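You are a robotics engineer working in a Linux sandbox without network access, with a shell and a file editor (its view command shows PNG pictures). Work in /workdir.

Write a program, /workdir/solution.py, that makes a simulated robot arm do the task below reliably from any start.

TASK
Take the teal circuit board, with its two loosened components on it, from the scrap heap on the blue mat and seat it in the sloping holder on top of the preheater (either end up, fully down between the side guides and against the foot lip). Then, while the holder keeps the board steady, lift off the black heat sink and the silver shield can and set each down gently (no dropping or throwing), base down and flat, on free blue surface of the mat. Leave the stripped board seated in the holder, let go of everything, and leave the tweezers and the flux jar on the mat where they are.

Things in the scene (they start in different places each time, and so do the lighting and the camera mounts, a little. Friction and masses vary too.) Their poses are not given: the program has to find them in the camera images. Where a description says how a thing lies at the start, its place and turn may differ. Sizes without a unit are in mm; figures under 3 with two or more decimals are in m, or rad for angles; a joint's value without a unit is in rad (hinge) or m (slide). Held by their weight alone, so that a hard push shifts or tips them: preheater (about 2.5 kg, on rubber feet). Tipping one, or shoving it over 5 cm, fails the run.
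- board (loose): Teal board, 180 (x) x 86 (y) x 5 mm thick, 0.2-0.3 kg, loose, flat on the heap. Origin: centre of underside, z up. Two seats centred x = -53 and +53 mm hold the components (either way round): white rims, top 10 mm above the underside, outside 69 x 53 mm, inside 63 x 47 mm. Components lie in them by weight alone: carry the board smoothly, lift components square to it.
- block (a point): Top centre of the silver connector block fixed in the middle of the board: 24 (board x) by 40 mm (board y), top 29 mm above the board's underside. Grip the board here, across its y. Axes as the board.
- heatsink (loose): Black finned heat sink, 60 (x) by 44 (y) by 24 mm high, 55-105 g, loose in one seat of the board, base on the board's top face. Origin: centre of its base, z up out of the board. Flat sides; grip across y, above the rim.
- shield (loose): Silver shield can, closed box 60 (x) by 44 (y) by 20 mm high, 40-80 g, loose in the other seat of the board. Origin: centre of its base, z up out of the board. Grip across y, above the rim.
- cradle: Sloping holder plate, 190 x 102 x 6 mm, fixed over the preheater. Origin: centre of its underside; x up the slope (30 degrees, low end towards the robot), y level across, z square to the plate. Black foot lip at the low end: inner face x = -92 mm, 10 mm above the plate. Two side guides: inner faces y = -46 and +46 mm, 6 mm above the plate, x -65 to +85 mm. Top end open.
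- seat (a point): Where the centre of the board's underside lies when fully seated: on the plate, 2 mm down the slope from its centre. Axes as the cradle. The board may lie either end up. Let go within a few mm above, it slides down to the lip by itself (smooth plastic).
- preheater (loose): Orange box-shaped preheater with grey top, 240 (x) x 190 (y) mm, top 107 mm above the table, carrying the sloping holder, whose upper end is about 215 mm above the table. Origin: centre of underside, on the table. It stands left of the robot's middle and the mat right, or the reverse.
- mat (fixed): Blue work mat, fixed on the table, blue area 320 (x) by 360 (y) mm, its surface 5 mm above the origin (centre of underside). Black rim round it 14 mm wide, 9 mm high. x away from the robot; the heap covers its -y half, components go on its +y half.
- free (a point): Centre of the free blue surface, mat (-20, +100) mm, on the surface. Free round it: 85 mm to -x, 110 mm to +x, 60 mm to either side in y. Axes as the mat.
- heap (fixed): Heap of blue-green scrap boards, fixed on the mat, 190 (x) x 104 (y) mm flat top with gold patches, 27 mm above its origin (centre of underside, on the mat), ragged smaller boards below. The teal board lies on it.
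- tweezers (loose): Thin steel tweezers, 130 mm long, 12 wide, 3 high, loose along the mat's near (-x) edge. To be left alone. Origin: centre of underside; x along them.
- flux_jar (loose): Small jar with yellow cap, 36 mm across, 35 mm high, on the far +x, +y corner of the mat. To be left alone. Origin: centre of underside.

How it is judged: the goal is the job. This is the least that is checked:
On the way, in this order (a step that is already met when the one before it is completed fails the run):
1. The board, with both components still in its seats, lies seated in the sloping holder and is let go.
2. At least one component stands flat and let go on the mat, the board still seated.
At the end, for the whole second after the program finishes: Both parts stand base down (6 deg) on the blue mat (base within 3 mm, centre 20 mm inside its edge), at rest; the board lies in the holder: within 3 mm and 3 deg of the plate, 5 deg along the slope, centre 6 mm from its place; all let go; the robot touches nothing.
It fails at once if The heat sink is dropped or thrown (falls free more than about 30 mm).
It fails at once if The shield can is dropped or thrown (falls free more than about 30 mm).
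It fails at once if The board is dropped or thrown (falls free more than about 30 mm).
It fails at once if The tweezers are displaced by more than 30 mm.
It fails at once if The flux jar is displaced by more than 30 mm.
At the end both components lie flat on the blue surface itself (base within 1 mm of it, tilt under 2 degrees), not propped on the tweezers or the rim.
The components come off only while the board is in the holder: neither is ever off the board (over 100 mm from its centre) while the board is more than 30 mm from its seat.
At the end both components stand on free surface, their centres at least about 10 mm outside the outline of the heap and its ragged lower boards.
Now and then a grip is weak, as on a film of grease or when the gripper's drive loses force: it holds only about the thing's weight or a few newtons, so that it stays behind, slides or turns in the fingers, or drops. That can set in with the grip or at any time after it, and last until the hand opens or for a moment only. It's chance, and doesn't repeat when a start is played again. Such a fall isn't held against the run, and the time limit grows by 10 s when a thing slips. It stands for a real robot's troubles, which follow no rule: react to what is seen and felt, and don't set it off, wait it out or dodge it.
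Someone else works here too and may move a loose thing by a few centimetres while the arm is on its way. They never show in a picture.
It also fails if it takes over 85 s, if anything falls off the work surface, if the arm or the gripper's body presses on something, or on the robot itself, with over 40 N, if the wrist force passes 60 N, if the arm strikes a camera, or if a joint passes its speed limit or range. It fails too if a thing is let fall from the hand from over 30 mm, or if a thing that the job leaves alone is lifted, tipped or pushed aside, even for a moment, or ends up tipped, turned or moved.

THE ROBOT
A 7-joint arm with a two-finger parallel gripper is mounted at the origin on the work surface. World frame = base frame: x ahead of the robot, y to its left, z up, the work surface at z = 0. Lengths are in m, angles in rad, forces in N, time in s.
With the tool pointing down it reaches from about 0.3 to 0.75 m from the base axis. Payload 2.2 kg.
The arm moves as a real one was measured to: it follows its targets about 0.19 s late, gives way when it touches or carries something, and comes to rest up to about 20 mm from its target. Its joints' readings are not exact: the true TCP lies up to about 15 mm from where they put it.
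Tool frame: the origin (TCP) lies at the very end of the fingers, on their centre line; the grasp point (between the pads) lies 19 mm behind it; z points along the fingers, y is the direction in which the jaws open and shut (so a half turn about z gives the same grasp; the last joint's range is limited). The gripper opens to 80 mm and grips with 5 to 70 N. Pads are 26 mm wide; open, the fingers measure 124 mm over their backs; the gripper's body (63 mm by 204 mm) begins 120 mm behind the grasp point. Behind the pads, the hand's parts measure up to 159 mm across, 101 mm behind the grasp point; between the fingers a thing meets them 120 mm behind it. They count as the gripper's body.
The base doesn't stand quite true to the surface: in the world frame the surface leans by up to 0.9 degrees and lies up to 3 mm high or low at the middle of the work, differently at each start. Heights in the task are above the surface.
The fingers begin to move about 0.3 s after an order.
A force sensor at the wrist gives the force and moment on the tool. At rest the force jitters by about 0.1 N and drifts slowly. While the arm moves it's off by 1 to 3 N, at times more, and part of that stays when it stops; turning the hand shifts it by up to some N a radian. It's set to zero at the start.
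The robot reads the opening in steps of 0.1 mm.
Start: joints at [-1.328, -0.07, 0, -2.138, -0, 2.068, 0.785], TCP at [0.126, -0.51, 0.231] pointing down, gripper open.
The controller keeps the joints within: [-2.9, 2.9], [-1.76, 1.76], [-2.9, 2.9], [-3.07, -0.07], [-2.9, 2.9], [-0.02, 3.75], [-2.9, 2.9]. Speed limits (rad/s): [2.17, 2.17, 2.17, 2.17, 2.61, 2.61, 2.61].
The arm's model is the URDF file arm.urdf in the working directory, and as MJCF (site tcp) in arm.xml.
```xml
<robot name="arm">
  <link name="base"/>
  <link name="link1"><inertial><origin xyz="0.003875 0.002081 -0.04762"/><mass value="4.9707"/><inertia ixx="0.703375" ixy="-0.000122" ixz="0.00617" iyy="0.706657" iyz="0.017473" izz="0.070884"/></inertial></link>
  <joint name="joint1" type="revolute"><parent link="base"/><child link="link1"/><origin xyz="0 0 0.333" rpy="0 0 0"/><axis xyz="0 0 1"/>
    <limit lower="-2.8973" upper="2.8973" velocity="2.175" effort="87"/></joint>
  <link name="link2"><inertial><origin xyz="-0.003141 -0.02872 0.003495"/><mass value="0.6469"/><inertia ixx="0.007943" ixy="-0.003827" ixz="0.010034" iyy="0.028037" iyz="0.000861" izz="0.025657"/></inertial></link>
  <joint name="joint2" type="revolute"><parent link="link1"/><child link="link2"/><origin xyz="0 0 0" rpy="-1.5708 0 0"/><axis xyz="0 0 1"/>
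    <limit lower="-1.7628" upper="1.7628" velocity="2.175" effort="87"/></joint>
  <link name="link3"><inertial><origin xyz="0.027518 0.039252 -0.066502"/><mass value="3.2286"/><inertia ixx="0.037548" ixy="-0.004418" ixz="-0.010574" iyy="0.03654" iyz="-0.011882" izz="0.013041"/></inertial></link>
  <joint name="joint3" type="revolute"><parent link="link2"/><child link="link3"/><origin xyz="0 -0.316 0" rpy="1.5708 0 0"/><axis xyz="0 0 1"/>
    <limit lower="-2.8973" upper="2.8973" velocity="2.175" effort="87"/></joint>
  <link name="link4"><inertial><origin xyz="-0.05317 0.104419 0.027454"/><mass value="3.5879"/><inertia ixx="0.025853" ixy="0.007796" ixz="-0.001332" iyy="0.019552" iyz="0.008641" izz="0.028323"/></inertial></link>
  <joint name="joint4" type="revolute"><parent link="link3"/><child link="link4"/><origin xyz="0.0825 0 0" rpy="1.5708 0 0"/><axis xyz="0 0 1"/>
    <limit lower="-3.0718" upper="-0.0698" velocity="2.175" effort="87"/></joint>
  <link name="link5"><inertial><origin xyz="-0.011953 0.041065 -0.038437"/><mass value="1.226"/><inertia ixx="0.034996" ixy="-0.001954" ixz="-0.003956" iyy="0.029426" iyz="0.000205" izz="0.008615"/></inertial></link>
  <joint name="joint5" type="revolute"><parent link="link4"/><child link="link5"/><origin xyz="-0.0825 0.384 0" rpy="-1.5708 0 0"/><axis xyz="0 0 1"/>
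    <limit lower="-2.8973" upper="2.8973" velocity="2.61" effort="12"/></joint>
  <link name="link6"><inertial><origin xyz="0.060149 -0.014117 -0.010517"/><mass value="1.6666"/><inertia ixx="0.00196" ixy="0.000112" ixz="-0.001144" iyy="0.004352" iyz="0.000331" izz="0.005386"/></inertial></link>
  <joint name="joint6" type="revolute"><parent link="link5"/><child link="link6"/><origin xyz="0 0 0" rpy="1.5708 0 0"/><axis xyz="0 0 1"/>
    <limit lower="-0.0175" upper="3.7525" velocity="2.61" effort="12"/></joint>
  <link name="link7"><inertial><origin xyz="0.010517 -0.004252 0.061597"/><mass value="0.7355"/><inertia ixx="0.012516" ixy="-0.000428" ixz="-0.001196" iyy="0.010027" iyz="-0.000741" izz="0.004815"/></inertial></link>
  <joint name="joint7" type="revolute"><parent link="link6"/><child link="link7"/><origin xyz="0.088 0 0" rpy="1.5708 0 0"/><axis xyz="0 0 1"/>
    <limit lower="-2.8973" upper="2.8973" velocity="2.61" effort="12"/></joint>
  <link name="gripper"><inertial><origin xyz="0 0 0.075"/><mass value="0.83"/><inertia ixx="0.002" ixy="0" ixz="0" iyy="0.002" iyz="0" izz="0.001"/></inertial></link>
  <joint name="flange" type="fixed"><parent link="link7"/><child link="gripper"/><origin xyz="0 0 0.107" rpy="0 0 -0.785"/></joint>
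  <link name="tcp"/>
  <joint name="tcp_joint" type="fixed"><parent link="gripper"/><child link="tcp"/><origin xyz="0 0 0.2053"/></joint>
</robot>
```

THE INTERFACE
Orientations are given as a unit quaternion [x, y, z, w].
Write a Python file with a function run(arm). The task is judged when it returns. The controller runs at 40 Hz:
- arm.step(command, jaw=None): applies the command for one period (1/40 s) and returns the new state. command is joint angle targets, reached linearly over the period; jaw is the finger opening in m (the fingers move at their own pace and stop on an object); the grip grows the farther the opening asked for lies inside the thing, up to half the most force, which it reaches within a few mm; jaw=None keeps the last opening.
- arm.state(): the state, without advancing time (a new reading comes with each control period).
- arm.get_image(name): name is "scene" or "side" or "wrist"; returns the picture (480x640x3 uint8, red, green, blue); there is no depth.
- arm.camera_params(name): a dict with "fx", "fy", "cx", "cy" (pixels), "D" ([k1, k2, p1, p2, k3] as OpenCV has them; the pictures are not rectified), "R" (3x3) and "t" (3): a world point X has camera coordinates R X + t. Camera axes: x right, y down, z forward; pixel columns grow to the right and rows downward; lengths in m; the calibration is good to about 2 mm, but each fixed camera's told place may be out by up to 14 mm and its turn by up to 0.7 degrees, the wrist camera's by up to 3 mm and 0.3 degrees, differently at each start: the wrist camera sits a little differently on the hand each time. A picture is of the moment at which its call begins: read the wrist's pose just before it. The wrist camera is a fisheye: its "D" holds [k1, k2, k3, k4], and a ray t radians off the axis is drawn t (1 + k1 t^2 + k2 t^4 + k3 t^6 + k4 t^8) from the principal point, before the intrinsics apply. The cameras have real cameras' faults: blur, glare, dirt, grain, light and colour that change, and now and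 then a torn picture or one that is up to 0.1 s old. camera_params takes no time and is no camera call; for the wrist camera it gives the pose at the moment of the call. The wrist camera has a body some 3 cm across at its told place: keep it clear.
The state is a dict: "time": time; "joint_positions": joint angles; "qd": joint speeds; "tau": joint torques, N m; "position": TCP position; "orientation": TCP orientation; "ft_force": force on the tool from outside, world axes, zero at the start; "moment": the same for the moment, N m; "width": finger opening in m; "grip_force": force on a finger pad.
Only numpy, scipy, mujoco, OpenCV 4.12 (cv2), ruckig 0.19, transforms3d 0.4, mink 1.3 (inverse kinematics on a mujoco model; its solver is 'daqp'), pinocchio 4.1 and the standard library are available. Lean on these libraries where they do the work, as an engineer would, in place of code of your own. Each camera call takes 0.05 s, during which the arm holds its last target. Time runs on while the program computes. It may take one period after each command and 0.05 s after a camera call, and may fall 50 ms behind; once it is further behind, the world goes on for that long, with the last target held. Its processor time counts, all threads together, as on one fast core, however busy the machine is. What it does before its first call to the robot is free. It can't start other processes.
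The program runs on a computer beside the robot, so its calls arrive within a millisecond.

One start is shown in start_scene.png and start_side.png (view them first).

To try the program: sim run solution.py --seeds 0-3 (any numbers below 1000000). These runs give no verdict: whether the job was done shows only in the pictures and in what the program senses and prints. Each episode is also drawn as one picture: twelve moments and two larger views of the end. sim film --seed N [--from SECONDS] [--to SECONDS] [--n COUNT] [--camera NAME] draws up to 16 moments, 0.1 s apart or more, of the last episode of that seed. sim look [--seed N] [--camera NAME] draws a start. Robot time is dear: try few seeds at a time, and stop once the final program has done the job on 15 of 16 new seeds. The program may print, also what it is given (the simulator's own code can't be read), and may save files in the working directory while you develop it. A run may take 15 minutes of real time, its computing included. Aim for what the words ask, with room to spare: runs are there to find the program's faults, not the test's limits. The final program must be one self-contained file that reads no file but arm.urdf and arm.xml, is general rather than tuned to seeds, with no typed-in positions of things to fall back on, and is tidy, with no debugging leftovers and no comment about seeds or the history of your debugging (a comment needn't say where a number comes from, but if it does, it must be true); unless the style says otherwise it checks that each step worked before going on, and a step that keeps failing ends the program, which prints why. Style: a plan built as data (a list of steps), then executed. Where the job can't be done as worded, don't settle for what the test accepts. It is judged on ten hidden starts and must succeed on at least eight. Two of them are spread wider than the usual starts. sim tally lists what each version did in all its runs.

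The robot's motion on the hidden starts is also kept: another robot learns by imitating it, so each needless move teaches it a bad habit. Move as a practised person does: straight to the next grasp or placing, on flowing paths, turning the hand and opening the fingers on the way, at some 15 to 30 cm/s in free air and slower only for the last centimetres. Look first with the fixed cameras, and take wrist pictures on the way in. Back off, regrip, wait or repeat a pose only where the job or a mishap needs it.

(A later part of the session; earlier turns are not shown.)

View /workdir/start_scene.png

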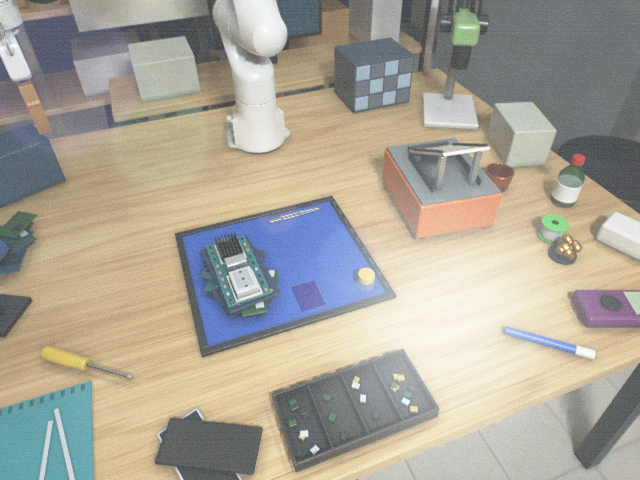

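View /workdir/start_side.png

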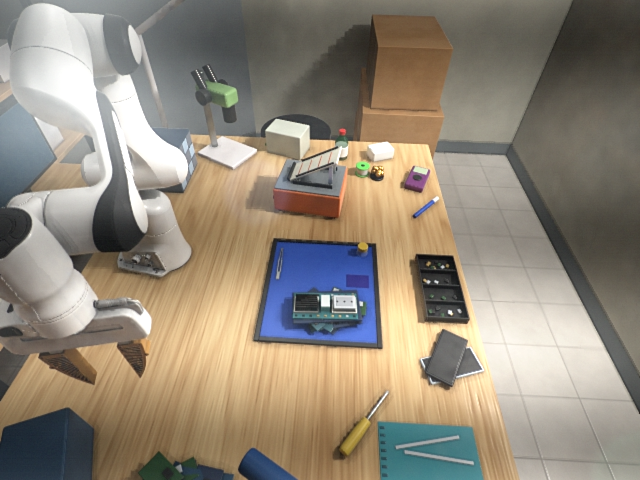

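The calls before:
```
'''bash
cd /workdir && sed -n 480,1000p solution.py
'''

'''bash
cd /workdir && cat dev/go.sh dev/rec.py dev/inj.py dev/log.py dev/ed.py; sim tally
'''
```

```text
        if self.clock > now + PERIOD / 2:
            self.command()

    def command(self):
        before, q, after = self.path[-3], self.path[-2], self.path[-1]
        speed, acceleration = (after - before) / (2 * PERIOD), (after - 2 * q + before) / PERIOD ** 2
        model, data = self.model, self.data
        data.qpos[:] = q
        mujoco.mj_forward(model, data)
        J, inertial = np.zeros((6, 7)), np.zeros(7)
        mujoco.mj_jacBody(model, data, J[:3], J[3:], model.nbody - 1)
        mujoco.mj_mulM(model, data, inertial, np.clip(acceleration, -6, 6))
        spring = self.JOINT_SPRING + J.T @ self.TOOL_SPRING @ J
        torque = (self.JOINT_DAMPER + J.T @ self.TOOL_DAMPER @ J) @ speed + inertial
        torque += self.FRICTION * np.tanh(speed / 0.012)
        mujoco.mj_jacSite(model, data, J[:3], J[3:], 0)
        torque += J[2] * self.load
        error = self.path[-3 - self.DELAY] - self.arm.state()['joint_positions']
        self.lag = J[:3] @ error
        if self.free:
            self.trim = np.clip(self.trim + 3.5 * PERIOD * spring @ np.clip(error, -.01, .01), -4, 4)
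            torque += 0.5 * spring @ error
        targets = q + np.linalg.solve(spring, torque + self.trim)
        last = self.state
        self.state = self.arm.step(np.clip(targets, *(model.jnt_range + (0.03, -0.03)).T), self.jaw)
        moved = np.linalg.norm(self.state['position'] - last['position'])
        self.travelled += moved
        self.speed = moved / max(self.time - last['time'], PERIOD)
        self.poses.append(self.pose)
        self.forces.append(np.array(self.state['ft_force']))

    def follow(self, points, speed, aim=None, each=None):
        """Leads the hand through `points`, without stopping at the last.

        `aim()` tells where the last point lies by now. `each()` may end the move by returning true."""
        points = np.vstack([self.lead, points])
        marks = np.r_[0, np.cumsum(np.linalg.norm(np.diff(points, axis=0) * SIZE, axis=1))]
        done, offset = 0., np.zeros(6)
        while True:
            done = min(done + speed * PERIOD, marks[-1])
            wanted = numbers(aim()) - points[-1] if aim else offset
            gap = wanted * min(1, (done + 0.01) / (0.6 * marks[-1] + 0.01)) - offset
            size = np.linalg.norm(gap * SIZE)
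            offset = offset + gap * min(1, 0.1 * PERIOD / (size + 1e-9))
            self.advance(np.array([np.interp(done, marks, column) for column in points.T]) + offset)
            if each and each():
                return True
            if done == marks[-1] and size < 0.1 * PERIOD:
                return False

    def line(self, aim, speed, each=None):
        self.follow([numbers(aim())], speed, aim, each)

    def withdraw(self, height, speed, each=None):
        """Moves back along the fingers by `height` millimetres."""
        self.follow([numbers(matrix(self.lead) @ shift(z=height))], speed, each=each)

    def settle(self, each=None):
        self.until(lambda: False, (len(self.WINDOW) + self.DELAY) * PERIOD, each=each)

    def until(self, condition, seconds, aim=None, each=None):
        """Stays put, or with `aim()`, until the condition holds; tells whether it came to hold."""
        end = self.time + seconds
        while not condition():
            if self.time > end:
                return False
            if aim:
                self.line(aim, NEAR, each)
            else:
                self.advance()
                if each:
                    each()
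        return True

    def touch(self, goal, each=None):
        """Creeps towards `goal` and stops on meeting resistance; tells whether it did."""
        way = goal[:3, 3] - self.lead[:3]
        back = -way / np.linalg.norm(way)

        def resisted():
            if each:
                each()
            push = np.array(self.forces) @ back
            rise = push[-2:].mean() - np.median(push[-16:-4])
            self.free = self.free and self.speed > 1.5 * CREEP
            held_back = -self.lag @ back > 1 * MM
            return self.speed < 0.6 * CREEP and (rise > 4 or rise > 1.8 and held_back)

        met = self.follow([numbers(goal)], CREEP, each=resisted)
        self.stop()
        return met

    def picture(self, camera):
        self.state = self.arm.state()
        params = self.arm.camera_params(camera)
        return Picture(self.arm.get_image(camera), params, camera == 'wrist',
                       self.pose, self.state['width'], list(self.poses)[:-1])


def outline(boxes):
    return edge_samples([(T, half, colour, True) for T, half, colour, _ in boxes], 30 * MM)[0]


CAMERA = shift(66, -16, 186)     # roughly, in the hand's frame
HAND_OUTLINE = outline([box(pm(14), pm(45), (0, 60), UNKNOWN), box(pm(16), pm(62), (60, 120), UNKNOWN),
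                        box(pm(32), pm(102), (120, 200), UNKNOWN), box((45, 85), (-36, 4), (165, 200), UNKNOWN)])
OUTLINES = {name: outline(SHAPES[name][:1]) for name in ('board', 'heatsink', 'shield')}


def clearance(poses, moving, obstacles):
    """For each hand pose, the least distance from the `moving` points to the obstacles."""
    boxes = [(pose @ T, half) for name, pose in obstacles.items() for T, half, _, _ in SHAPES[name]
             if np.prod(half) > 1e-6]
    local = inv(np.array([T for T, _ in boxes])) @ poses[:, None]
    halves = np.array([half for _, half in boxes])[:, :, None]
    beyond = np.maximum(np.abs(local[..., :3, :3] @ moving.T + local[..., :3, 3:]) - halves, 0)
    return np.sqrt(np.sum(beyond ** 2, 2).min((1, 2)))


def arch(start, goal, moving, obstacles):
    """The lowest curve from `start` to `goal` that keeps the `moving` points clear of the obstacles."""
    a, b = numbers(start), numbers(goal)
    span = np.linalg.norm(b[:3] - a[:3])
    u = np.linspace(0, 1, 25)[:, None]
    for top in max(a[2], b[2]) + np.arange(-0.05, 0.2, 0.025):
        rise, fall = (0, 0, max(top - a[2], 0)), (0, 0, max(top - b[2], 0.12 * span))
        xyz = ((1 - u) ** 3 * a[:3] + 3 * (1 - u) ** 2 * u * (a[:3] + rise)
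               + 3 * (1 - u) * u ** 2 * (b[:3] + fall) + u ** 3 * b[:3])
        run = np.r_[0, np.cumsum(np.linalg.norm(np.diff(xyz, axis=0), axis=1))]
        turned = np.clip(run / (0.9 * run[-1] + 1e-9), 0, 1)[:, None]
        curve = np.c_[xyz, a[3:] + (b[3:] - a[3:]) * turned]
        room = clearance(matrix(curve[::2]), moving, obstacles)
        near_ends = np.minimum(0.8 * room[0] + 0.1 * run, 0.8 * room[-1] + 0.1 * (run[-1] - run))
        if np.all(room >= np.minimum(0.04, near_ends[::2])):
            break
    return curve[1:]


# ---------------------------------------------------------------- the job
class Mishap(Exception):
    """A step did not work, but may at another try."""

    def __init__(self, reason, back_off=False):
        super().__init__(reason)
        self.back_off = back_off


class DeadEnd(Exception):
    """The job cannot be finished from here."""


def apart(a, b):
    """How far two sightings differ, with less regard to height, which a camera above sees poorly."""
    return np.linalg.norm(numbers(inv(a) @ b) * (1, 1, .4, .1, 0, 0))


class Track:
    """Sightings of one thing. Those made nearby, lately and at low speed count most."""

    def __init__(self, pose):
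        self.pose, self.sightings = pose, []
        self.surprise = np.inf      # how far from the estimate the last look found it

    def add(self, pose, doubt, hand, drift=0.04):
        self.sightings = self.sightings[-7:] + [(numbers(pose), doubt, hand.time, hand.travelled)]
        poses, doubts, times, places = map(np.array, zip(*self.sightings))
        weights = (doubts + 1.5 * MM * (hand.time - times) + drift * (hand.travelled - places)) ** -2.
        middle = np.quantile(poses, 0.5, axis=0, weights=weights, method='inverted_cdf')
        weights /= (1 + np.sum(((poses - middle) * SIZE / (5 * MM)) ** 2, 1)) ** 2
        self.pose = matrix(np.average(poses, 0, weights))

    def recent(self, hand):
        return bool(self.sightings) and hand.time - self.sightings[-1][2] < 1

    def steady(self, hand, within):
        return self.recent(hand) and self.surprise < within * MM


Kind = namedtuple('Kind', 'width tips weight')
KINDS = {'board': Kind(40, 12, 3.8),     # width gripped and fingertips' height over the base, mm; weight, N
         'heatsink': Kind(44, 9, 0.8),
         'shield': Kind(44, 8.5, 0.6)}
OPEN = 70 * MM
FIRM = 22       # least grip force of a sound grip, N
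MATCH, SURE = 0.38, 0.6      # shares of matching edges: for a sighting, and to search no further

BENCH = [shift(x, y) for x in (340, 480, 620, 740) for y in range(-420, 421, 140)]
BENCH_STEPS = grid(x=(60, 20), y=(60, 20), yaw=(30, 15))
HEAP_STEPS = grid(x=(72, 6), y=(42, 6), yaw=(42, 7))
WIDE_STEPS = grid(x=(56, 8), y=(56, 8), yaw=(12, 6))
MEDIUM_STEPS = grid(x=(20, 5), y=(20, 5), yaw=(9, 3))
FINE_STEPS = grid(x=(6, 2), y=(6, 2), yaw=(4, 2))
FALLEN_STEPS = grid(x=(18, 6), y=(18, 6), yaw=(90, 10))
NEARBY = [twists(x=(6, 6), y=(10, 1), z=(10, 5), yaw=(3, 1)), twists(x=(14, 1), z=(9, 3)),
          twists(x=(3, 1), y=(2, 1), z=(6, 3), yaw=(1, 1))]
NEARBY_LEVEL = [twists(y=(10, 1), yaw=(3, .5)), twists(x=(14, 1), y=(1, 1))]
FARTHER = [twists(y=(44, 1), yaw=(12, 1)), twists(x=(44, 1), y=(2, 1)), twists(x=(3, 1), y=(4, 1), yaw=(2, 1))]
TILTED = [twists(x=(6, 3), y=(6, 2), z=(12, 6), roll=(16, 8), pitch=(10, 5)), *NEARBY]
SLIPPED = [twists(x=(12, 1.5), z=(15, 3), pitch=(24, 3))]

# How far a fit may stray from its first guess: x, y, z in mm, then about x, y, z in degrees.
RESTING = np.array([20, 20, 20, .5, .5, 10]) * UNITS
LEVEL = np.array([20, 20, .2, .1, .1, 10]) * UNITS
COVERED = np.array([1.5, 20, 1.5, .1, .1, 10]) * UNITS
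FALLEN = np.array([20, 20, 2, 2, 2, 10]) * UNITS
GRIPPED = np.array([1, 2, .2, .1, .1, 1]) * UNITS
SLIDING = np.array([5, 2, 5, .3, 5, 1]) * UNITS


class Job:
    """The robot's knowledge of the bench, and the steps it can take."""

    def __init__(self):
        self.hand, self.vision = Hand(), Vision()
        self.tracks = {}        # poses in the world, or in the hand for the thing held
        self.riding = {}        # components still on the board: their poses on it
        self.done = set()       # things that lie where they belong
        self.held = self.lost = None
        self.grip = None        # the held thing's pose in the hand, as gripped or since it last slid
        self.origin = self.seat_of = None       # where it was taken from: in the world, and on the board
        self.firm = 0.          # when the grip last had its full force
        self.slid = self.stood_high = False
        self.centring = 0.      # where, in mm across the jaws, the camera sees a gripped thing
        self.looked, self.pending = -np.inf, iter(())

    def scene(self, hand=None):
        poses = {name: track.pose for name, track in self.tracks.items()}
        if self.held:
            poses[self.held] = (self.hand.pose if hand is None else hand) @ poses[self.held]
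        return self.loaded(poses)

    def loaded(self, poses):
        return {**poses, **{name: poses['board'] @ T for name, T in self.riding.items()}}

    def without(self, name):
        gone = {name, *self.riding} if name == 'board' else {name}
        return {other: pose for other, pose in self.scene().items() if other not in gone}

    def where(self, name):
        return self.scene()[name]

    def misfit(self):
        """The board's offset from its seat, in mm and degrees."""
        return numbers(inv(self.where('holder') @ SLOPE) @ self.where('board')) / UNITS

    def belongs(self, name):
        """Whether the board lies in its seat, or a component stands on free surface of the mat."""
        if name == 'board':
            return np.all(np.abs(self.misfit()) < (4.5, 4.5, 5, 3, 2.2, 2.2))
        x, y, z, _, pitch, roll = numbers(inv(self.where('mat')) @ self.where(name)) / UNITS
        return -75 < x < 60 and 65 < y < 135 and abs(z - 5) < 9 and np.hypot(pitch, roll) < 6

    # -------- looking; the generators pause between fits, so that the arm is not kept waiting
    def refine(self, picture, poses, name, start, votes, sigma):
        def at(pose):
            return self.loaded({**poses, name: pose})
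        guess = self.vision.vote(picture, at(start), name, votes, 56 if votes is FARTHER else 24)
        return self.vision.fit(picture, at(guess), name, guess, sigma)

    def sight(self, picture, name):
        """Updates the track of a resting thing, searching around if it is not where expected."""
        poses, track, speed = self.scene(picture.hand), self.tracks[name], self.hand.speed
        covered = (name == 'holder' and track.sightings
                   and np.linalg.norm((inv(track.pose) @ poses['board'])[:2, 3]) < 0.07)
        # Small or mostly hidden things do not show their height; it is kept as known.
        small = name in KINDS and name != 'board'
        votes, sigma = (NEARBY_LEVEL, LEVEL) if covered or small else (NEARBY, RESTING)
        first = (NEARBY_LEVEL[:1], COVERED) if covered else (votes, sigma)
        pose, share = self.refine(picture, poses, name, track.pose, *first)
        if share < SURE + 0.25 * (name == 'holder'):      # its long edges match even when it is shifted
            yield
            rough, _ = self.vision.scan([picture], poses, name, WIDE_STEPS, 7)
            for start, search in ((rough, votes), (track.pose, FARTHER)):
                yield
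                other, other_share = self.refine(picture, poses, name, start, search, sigma)
                if other_share > share + 0.08:
                    pose, share = other, other_share
        if track.sightings:
            ages = [pose] + [T @ inv(picture.hand) @ pose for T in picture.earlier]
            pose = min(ages, key=lambda T: np.linalg.norm((T - track.pose)[:3, 3]) + 3 * MM * (T is not ages[0]))
        surprise = apart(track.pose, pose)
        moved = surprise > 5 * MM + 0.03 * speed
        if share < MATCH + moved * (0.14 if track.sightings else 0.06):
            track.surprise = np.inf
            return
        if moved:
            if name == 'board' and name in self.done:
                self.tracks['holder'] = Track(pose @ inv(track.pose) @ self.where('holder'))
            track.sightings = []
        track.surprise = surprise
        track.add(pose, 0.015 * np.sum((pose[:3, 3] - picture.eye) ** 2) + 0.03 * speed, self.hand)

    def sight_held(self, picture):
        """Updates the board's pose in the hand."""
        poses = self.scene(picture.hand)
        pose, share = self.vision.fit(picture, poses, 'board', picture.hand @ self.grip, GRIPPED)
        if share < SURE:
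            yield
            other, other_share = self.refine(picture, poses, 'board', poses['board'], SLIPPED, SLIDING)
            _, _, z, _, pitch, _ = np.abs(numbers(inv(pose) @ other) / UNITS)
            if other_share > max(share + 0.15, 0.55):
                pose, share, self.grip = other, other_share, inv(picture.hand) @ other
                self.tracks['board'].sightings = []
                self.slid = self.slid or z > 6 or pitch > 7
        if share > MATCH:
            self.tracks['board'].add(inv(picture.hand) @ pose, 0.3 * MM, self.hand, drift=0)

    def in_view(self, name):
        """Whether the wrist camera is near enough, and far enough above the thing, to place it."""
        x, y, z = (inv(self.where(name)) @ self.hand.pose @ CAMERA)[:3, 3]
        return np.hypot(x, y) < min(1.25 * z, 0.33) and (name != 'mat' or z > 0.3)

    def look(self, names):
        picture = self.hand.picture('wrist')
        self.looked = self.hand.time
        for name in names:
            yield from self.sight_held(picture) if name == self.held else self.sight(picture, name)
            yield

    def watch(self, *names, check=None):
        """What to do each period on the way: mind the grip, and now and then look at these things."""
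        hand = self.hand

        def each():
            if hand.state['grip_force'] > FIRM:
                self.firm = hand.time
            if self.held and hand.state['width'] < (KINDS[self.held].width - 6) * MM:
                self.lost, name = self.held, self.held
                self.change_hands(name, None)
                raise Mishap(f'the {name} slipped out of the fingers')
            if self.held and hand.time > self.firm + 0.04 and apart(self.origin, self.where(self.held)) < 2.5 * MM:
                self.unhand()
                raise Mishap('the grip gave way')
            if np.linalg.norm(hand.forces[-1]) > 22:
                raise Mishap('the hand ran into something', back_off=True)
            if next(self.pending, True) and hand.time > self.looked + 0.25:
                seen = list(filter(self.in_view, names))
                if seen:
                    self.pending = self.look(seen)
                    next(self.pending)
            if check:
                check()
        return each

    def change_hands(self, name, holder):
        """Notes that a thing is now held (`holder` is its name) or no longer (None)."""
        pose = self.where(name)
        self.tracks[name] = Track(inv(self.hand.pose) @ pose if holder else pose)
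        self.held, self.grip, self.slid, self.pending = holder, self.tracks[name].pose, False, iter(())
        self.hand.load = KINDS[name].weight if holder else 0.

    def unhand(self):
        """Lets go of a thing that has hardly left its place."""
        hand, name, grasp = self.hand, self.held, self.origin @ inv(self.grip)
        hand.stop()
        hand.jaw, hand.load = OPEN, 0.
        hand.line(lambda: grasp, NEAR)
        self.release()
        self.note(name, self.origin)

    def note(self, name, pose):
        """Notes where a thing lies after a mishap."""
        self.tracks[name] = Track(pose)
        if self.seat_of is not None and apart(pose, self.where('board') @ self.seat_of) < 5 * MM:
            del self.tracks[name]
            self.riding[name] = self.seat_of
        elif self.belongs(name):
            self.done.add(name)

    # -------- moving things
    def travel(self, aim, speed, each):
        """Swings over whatever lies between the hand and `aim()`."""
        moving = HAND_OUTLINE
        if self.held:
            moving = np.r_[moving, apply(self.tracks[self.held].pose, OUTLINES[self.held])]
        self.hand.follow(arch(matrix(self.hand.lead), aim(), moving, self.without(self.held)), speed, aim, each)

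    def release(self):
        hand, width = self.hand, KINDS[self.held].width * MM
        hand.jaw = OPEN
        hand.until(lambda: hand.state['width'] > width + 0.5 * MM, 0.8)
        self.change_hands(self.held, None)
        hand.hold(hand.state['joint_positions'])
        hand.free = True
        if not hand.until(lambda: hand.state['width'] > width + 8 * MM, 1):
            raise DeadEnd('the fingers do not open')

    def lower(self, place, speed, each):
        """Carries the held thing to rest at `place()`, and lets go once it is felt to stand."""
        hand = self.hand

        def at(z):
            return lambda: place() @ shift(z=z) @ inv(self.tracks[self.held].pose)

        self.travel(at(45), speed, each)
        hand.line(at(8), NEAR, each)
        if not hand.touch(at(-25)(), self.watch()):
            raise Mishap(f'the {self.held} met nothing to stand on', back_off=True)
        self.release()

    def find(self, name):
        """Searches below the hand for a thing that slipped out of it."""
        hand, vision = self.hand, self.vision
        picture = hand.picture('wrist')
        for other in {'mat', 'board', 'holder'} - {name}:
            if self.in_view(other):
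                deque(self.sight(picture, other))
        poses, (x, y) = self.without(name), self.where(name)[:2, 3]
        offsets = np.linspace(-0.144, 0.144, 9)
        places = [vision.ground(picture, poses, x + dx, y + dy) for dx in offsets for dy in offsets]
        rough = [vision.scan([picture], self.loaded({**poses, name: T}), name, FALLEN_STEPS, 5, 14) for T in places]
        starts = [T for T, _ in sorted(rough, key=lambda found: -found[1])[:20]] + [self.origin]
        results = []
        for T in starts:
            T, _ = vision.scan([picture], self.loaded({**poses, name: T}), name, FINE_STEPS, 3)
            T, share = self.refine(picture, poses, name, T, TILTED if name == 'board' else NEARBY_LEVEL, FALLEN)
            _, likeness = vision.scan([picture], self.loaded({**poses, name: T}), name, grid(), 3)
            results.append((share + likeness - 0.5 * np.hypot(T[0, 3] - x, T[1, 3] - y), T))
        score, pose = max(results, key=lambda result: result[0])
        if score < 1.08:
            return False
        if name != 'board' and abs(numbers(pose)[3]) > np.pi / 2:
            pose = pose @ shift(yaw=180)
        self.note(name, pose)
        if name == 'board':
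            self.count_components(picture)
        return True

    def count_components(self, picture):
        poses = self.scene()
        _, whole = self.vision.scan([picture], poses, 'board', grid(), 3)
        for name in self.riding:
            if self.vision.scan([picture], self.without(name), 'board', grid(), 3)[1] > whole + 0.03:
                raise DeadEnd(f'the {name} has fallen off the board')

    def recover(self, back_off):
        """After a mishap: stops, gets clear, and finds what was dropped."""
        hand = self.hand
        if not self.held:
            hand.jaw = OPEN
        if not self.lost:       # empty fingers, closed above the thing, must keep going away from it
            hand.stop()
        hand.free, self.pending = True, iter(())
        hand.until(lambda: self.held or hand.state['width'] > OPEN - 12 * MM, 1)
        if back_off:
            hand.withdraw(35, NEAR)
        for height in (20, 70, 50):
            if self.lost:
                hand.withdraw(height, 2 * NEAR)
                hand.settle()
                if self.find(self.lost):
                    self.lost = None
        if self.lost:
            raise DeadEnd(f'the {self.lost} was dropped and is not to be found lying flat')

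    # -------- steps
    def survey(self):
        """Finds the mat, the holder and the board with the fixed cameras."""
        vision, poses = self.vision, {}
        pictures = [self.hand.picture(camera) for camera in ('scene', 'side')]
        for name, height in (('mat', 0), ('holder', SEAT_HEIGHT)):
            rough = [vision.scan(pictures, {**poses, name: place @ shift(z=height)}, name, BENCH_STEPS, 9, 14)
                     for place in BENCH]
            rough.sort(key=lambda found: -found[1])
            poses[name], score = max((vision.scan(pictures, {**poses, name: T}, name, MEDIUM_STEPS, 5)
                                      for T, _ in rough[:3]), key=lambda found: found[1])
            if score < 0.45:
                raise Mishap(f'the {name} is not to be seen')
        views = []
        for picture in pictures:
            view = dict(poses)
            for name in poses:
                view[name], _ = vision.scan([picture], view, name, MEDIUM_STEPS, 3)
                view[name], _ = vision.fit(picture, view, name, view[name], LEVEL)
            views.append(view)
        options = []
        for side in (1, -1):
            self.riding = {'heatsink': shift(-53 * side, 0, 5), 'shield': shift(53 * side, 0, 5)}
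            on_mat = shift(10, -85, 32)
            for steps, blur in ((HEAP_STEPS, 3), (FINE_STEPS, 1)):
                scores = np.mean([vision.correlate(
                    picture, self.loaded({**view, 'board': view['mat'] @ on_mat, 'heap': view['mat'] @ on_mat}),
                    'board', steps, blur, 18) for picture, view in zip(pictures, views)], 0)
                on_mat = on_mat @ steps[scores.argmax()]
            options.append((scores.max(), on_mat, self.riding))
        score, on_mat, self.riding = max(options, key=lambda option: option[0])
        if score < 0.4:
            raise Mishap('the board is not to be seen')
        poses = {name: matrix(np.mean([numbers(view[name]) for view in views], 0)) for name in poses}
        poses['board'] = poses['heap'] = poses['mat'] @ on_mat
        self.tracks = {name: Track(pose) for name, pose in poses.items()}

    def pick(self, name):
        """Grips a thing and lifts it square to whatever it lies on."""
        hand, kind = self.hand, KINDS[name]
        landmark = 'board' if name in self.riding else name
        track = self.tracks[landmark]

        def above(height):
            return lambda: self.where(name) @ shift(0, -self.centring, kind.tips + height)

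        def offset(pose):
            return np.abs((inv(above(0)()) @ pose)[:3, 3]) / MM

        def arriving():
            return track.steady(hand, 4) and np.all(offset(hand.pose) < (7, 4, 18))

        def stays():
            _, y, z = offset(matrix(hand.lead))
            if y > 8 and z < 22:
                raise Mishap(f'the {name} has been moved', back_off=True)

        around = {other: pose for other, pose in self.without(name).items() if other == 'holder'}
        if clearance(above(0)()[None], HAND_OUTLINE, around)[0] < 1 * MM:
            raise DeadEnd(f'the {name} lies where the hand cannot get at it')
        hand.jaw = OPEN
        if np.any(offset(hand.pose) > (70, 7, 50)):      # else the open fingers can slide straight there
            self.travel(above(45), FAST, self.watch(landmark))
            if not hand.until(lambda: track.recent(hand), 2, above(45), self.watch(landmark)):
                self.lost, self.origin, self.seat_of = landmark, track.pose, None
                raise Mishap(f'the {landmark} is not where it was expected')
```

```text
#!/bin/bash
cd /workdir; sim run ${2:-dev/rec.py} --seeds $1 > /tmp/o.txt; grep -v 'data/r_' /tmp/o.txt; python - <<'P'
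import re,os
for blk in re.split(r'\n(?=seed \d+:)',open('/tmp/o.txt').read()):
    s=re.match(r'seed (\d+):',blk);f=re.search(r'/workdir/data/r_\d+.pkl',blk)
    if s and f: os.rename(f.group(0),f'/workdir/data/run{s.group(1)}.pkl')
P
import sys,pickle,time,traceback
sys.path.insert(0,'/workdir')
import numpy as np, solution as S
np.set_printoptions(precision=1,suppress=True,linewidth=200)
U=np.array([S.MM]*3+[S.DEG]*3)
L=dict(steps=[],pics=[],fits=[],ev=[])
def run(arm):
    oc=S.Hand.command
    def command(h):
        oc(h);L['steps'].append(dict(h.state,ref=h.path[-2-h.DELAY].copy(),lead=h.lead.copy(),lag=h.lag.copy(),trim=h.trim.copy(),free=h.free,jaw=h.jaw))
    S.Hand.command=command
    op=S.Picture.__init__
    def pinit(p,*a): op(p,*a);p.id=len(L['pics']);L['pics'].append((arm.state()['time'],a))
    S.Picture.__init__=pinit
    J=[];oi=S.Job.__init__
    def ji(j): oi(j);J.append(j)
    S.Job.__init__=ji
    of=S.Vision.fit
    def ft(v,pic,poses,name,*a):
        r=of(v,pic,poses,name,*a);j=J[0]
        if j.tracks: L['fits'].append(dict(pic=pic.id,name=name,pose=r[0],share=r[1],scene=poses,held=j.held,riding=dict(j.riding),speed=j.hand.speed,ms=0))
        return r
    S.Vision.fit=ft
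    def wrap(c,n):
        f=getattr(c,n)
        def g(j,*a,**k):
            L['ev'].append((arm.state()['time'],n));return f(j,*a,**k)
        setattr(c,n,g)
    for n in('line','touch','until','hold'): wrap(S.Hand,n)
    for n in('travel','release','recover','find'): wrap(S.Job,n)
    try: S.run(arm)
    except Exception: print(traceback.format_exc())
    fn='/workdir/data/r_%d.pkl'%np.random.default_rng().integers(1e12)
    pickle.dump(L,open(fn,'wb'));print(fn)
import sys;sys.path.insert(0,'/workdir/dev');sys.path.insert(0,'/workdir')
import numpy as np, rec, solution as S
CASES={}
exec(open('/workdir/dev/cases.py').read())
class Arm:
    def __init__(s,a): s.a=a;s.t0=None;s.n=0;s.g=False;s.tg=None;s.fired=False
    def __getattr__(s,k): return getattr(s.a,k)
    def step(s,q,jaw=None):
        st=s.a.state();t=st['time']
        if st['grip_force']>30 and not s.g and jaw<.05: s.g=True;s.n+=1;s.tg=t
        if jaw>.06: s.g=False
        if not s.fired and s.n==GRIP and s.g and t>s.tg+AFTER: s.fired=True;s.t0=t
        if s.t0 and t<s.t0+.3: jaw=.052
        return s.a.step(q,jaw)
def run(arm): rec.run(Arm(arm))
from util import *
L=pickle.load(open(f'/workdir/data/run{sys.argv[1]}.pkl','rb'));k=int(sys.argv[2]) if len(sys.argv)>2 else 0
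t0,t1=map(float,sys.argv[3:5]) if len(sys.argv)>4 else (0,99)
o=[(t,'== '+n) for t,n in L['ev']]
best={}
for f in L["fits"]:
    key=(f["pic"],f["name"])
    if key not in best or f["share"]>best[key]["share"]+.08: best[key]=f
for f in best.values():
    t,a=L['pics'][f['pic']];T=inv(a[3])@f['pose'] if f['held']==f['name'] else f['pose']
    o.append((t,f"   #{f['pic']} {f['name']}{'*' if f['held']==f['name'] else ''} {show(T)} sh {f['share']:.2f} v {f['speed']:.2f}"))
if k:
  S=L['steps']
  for i in range(1,len(S),k):
    s=S[i];v=np.linalg.norm(s['position']-S[i-1]['position'])/(s['time']-S[i-1]['time'])
    o.append((s['time'],f"{show(handT(s))} v{v*100:.0f} lag{s['lag']*1e3} e{abs(s['ref']-s['joint_positions']).max()*1e3:.0f} F{s['ft_force']} w{s['width']*1e3:.1f} g{s['grip_force']:.0f} {'' if s['free'] else 'X'}"))
last=None
for t,x in sorted(o,key=lambda a:a[0]):
    if t0<=t<=t1 and not(x=='== line' and last=='== line'): print('%.2f'%t,x)
    if x[:2]=='==': last=x
def edit(*pairs,fn='/workdir/solution.py'):
    s=open(fn).read()
    for a,b in pairs:
        assert s.count(a)==1,(s.count(a),a)
        s=s.replace(a,b)
    open(fn,'w').write(s)
version 1, dev/grab.py: 2 runs, on seeds 0-1; peak wrist force 0 N, highest fall 0 mm, largest shift of a thing to be left alone 0 mm
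version 2, dev/grab.py: 14 runs, on seeds 2-15; peak wrist force 0 N, highest fall 0 mm, largest shift of a thing to be left alone 0 mm
version 3, dev/explore.py: 1 runs, on seeds 0; peak wrist force 1 N, highest fall 0 mm, largest shift of a thing to be left alone 0 mm
version 4, dev/cpu.py: 1 runs, on seeds 0; peak wrist force 0 N, highest fall 0 mm, largest shift of a thing to be left alone 0 mm
version 5, dev/rec.py: 5 runs, on seeds 0-3; peak wrist force 6 N, highest fall 7 mm, largest shift of a thing to be left alone 0 mm
version 6, dev/rec.py: 10 runs, on seeds 0-6; peak wrist force 12 N, highest fall 0 mm, largest shift of a thing to be left alone 0 mm
version 7, dev/inj.py: 3 runs, on seeds 7-9; peak wrist force 9 N, highest fall 18 mm, largest shift of a thing to be left alone 0 mm
The program as it stands hasn't run.
```

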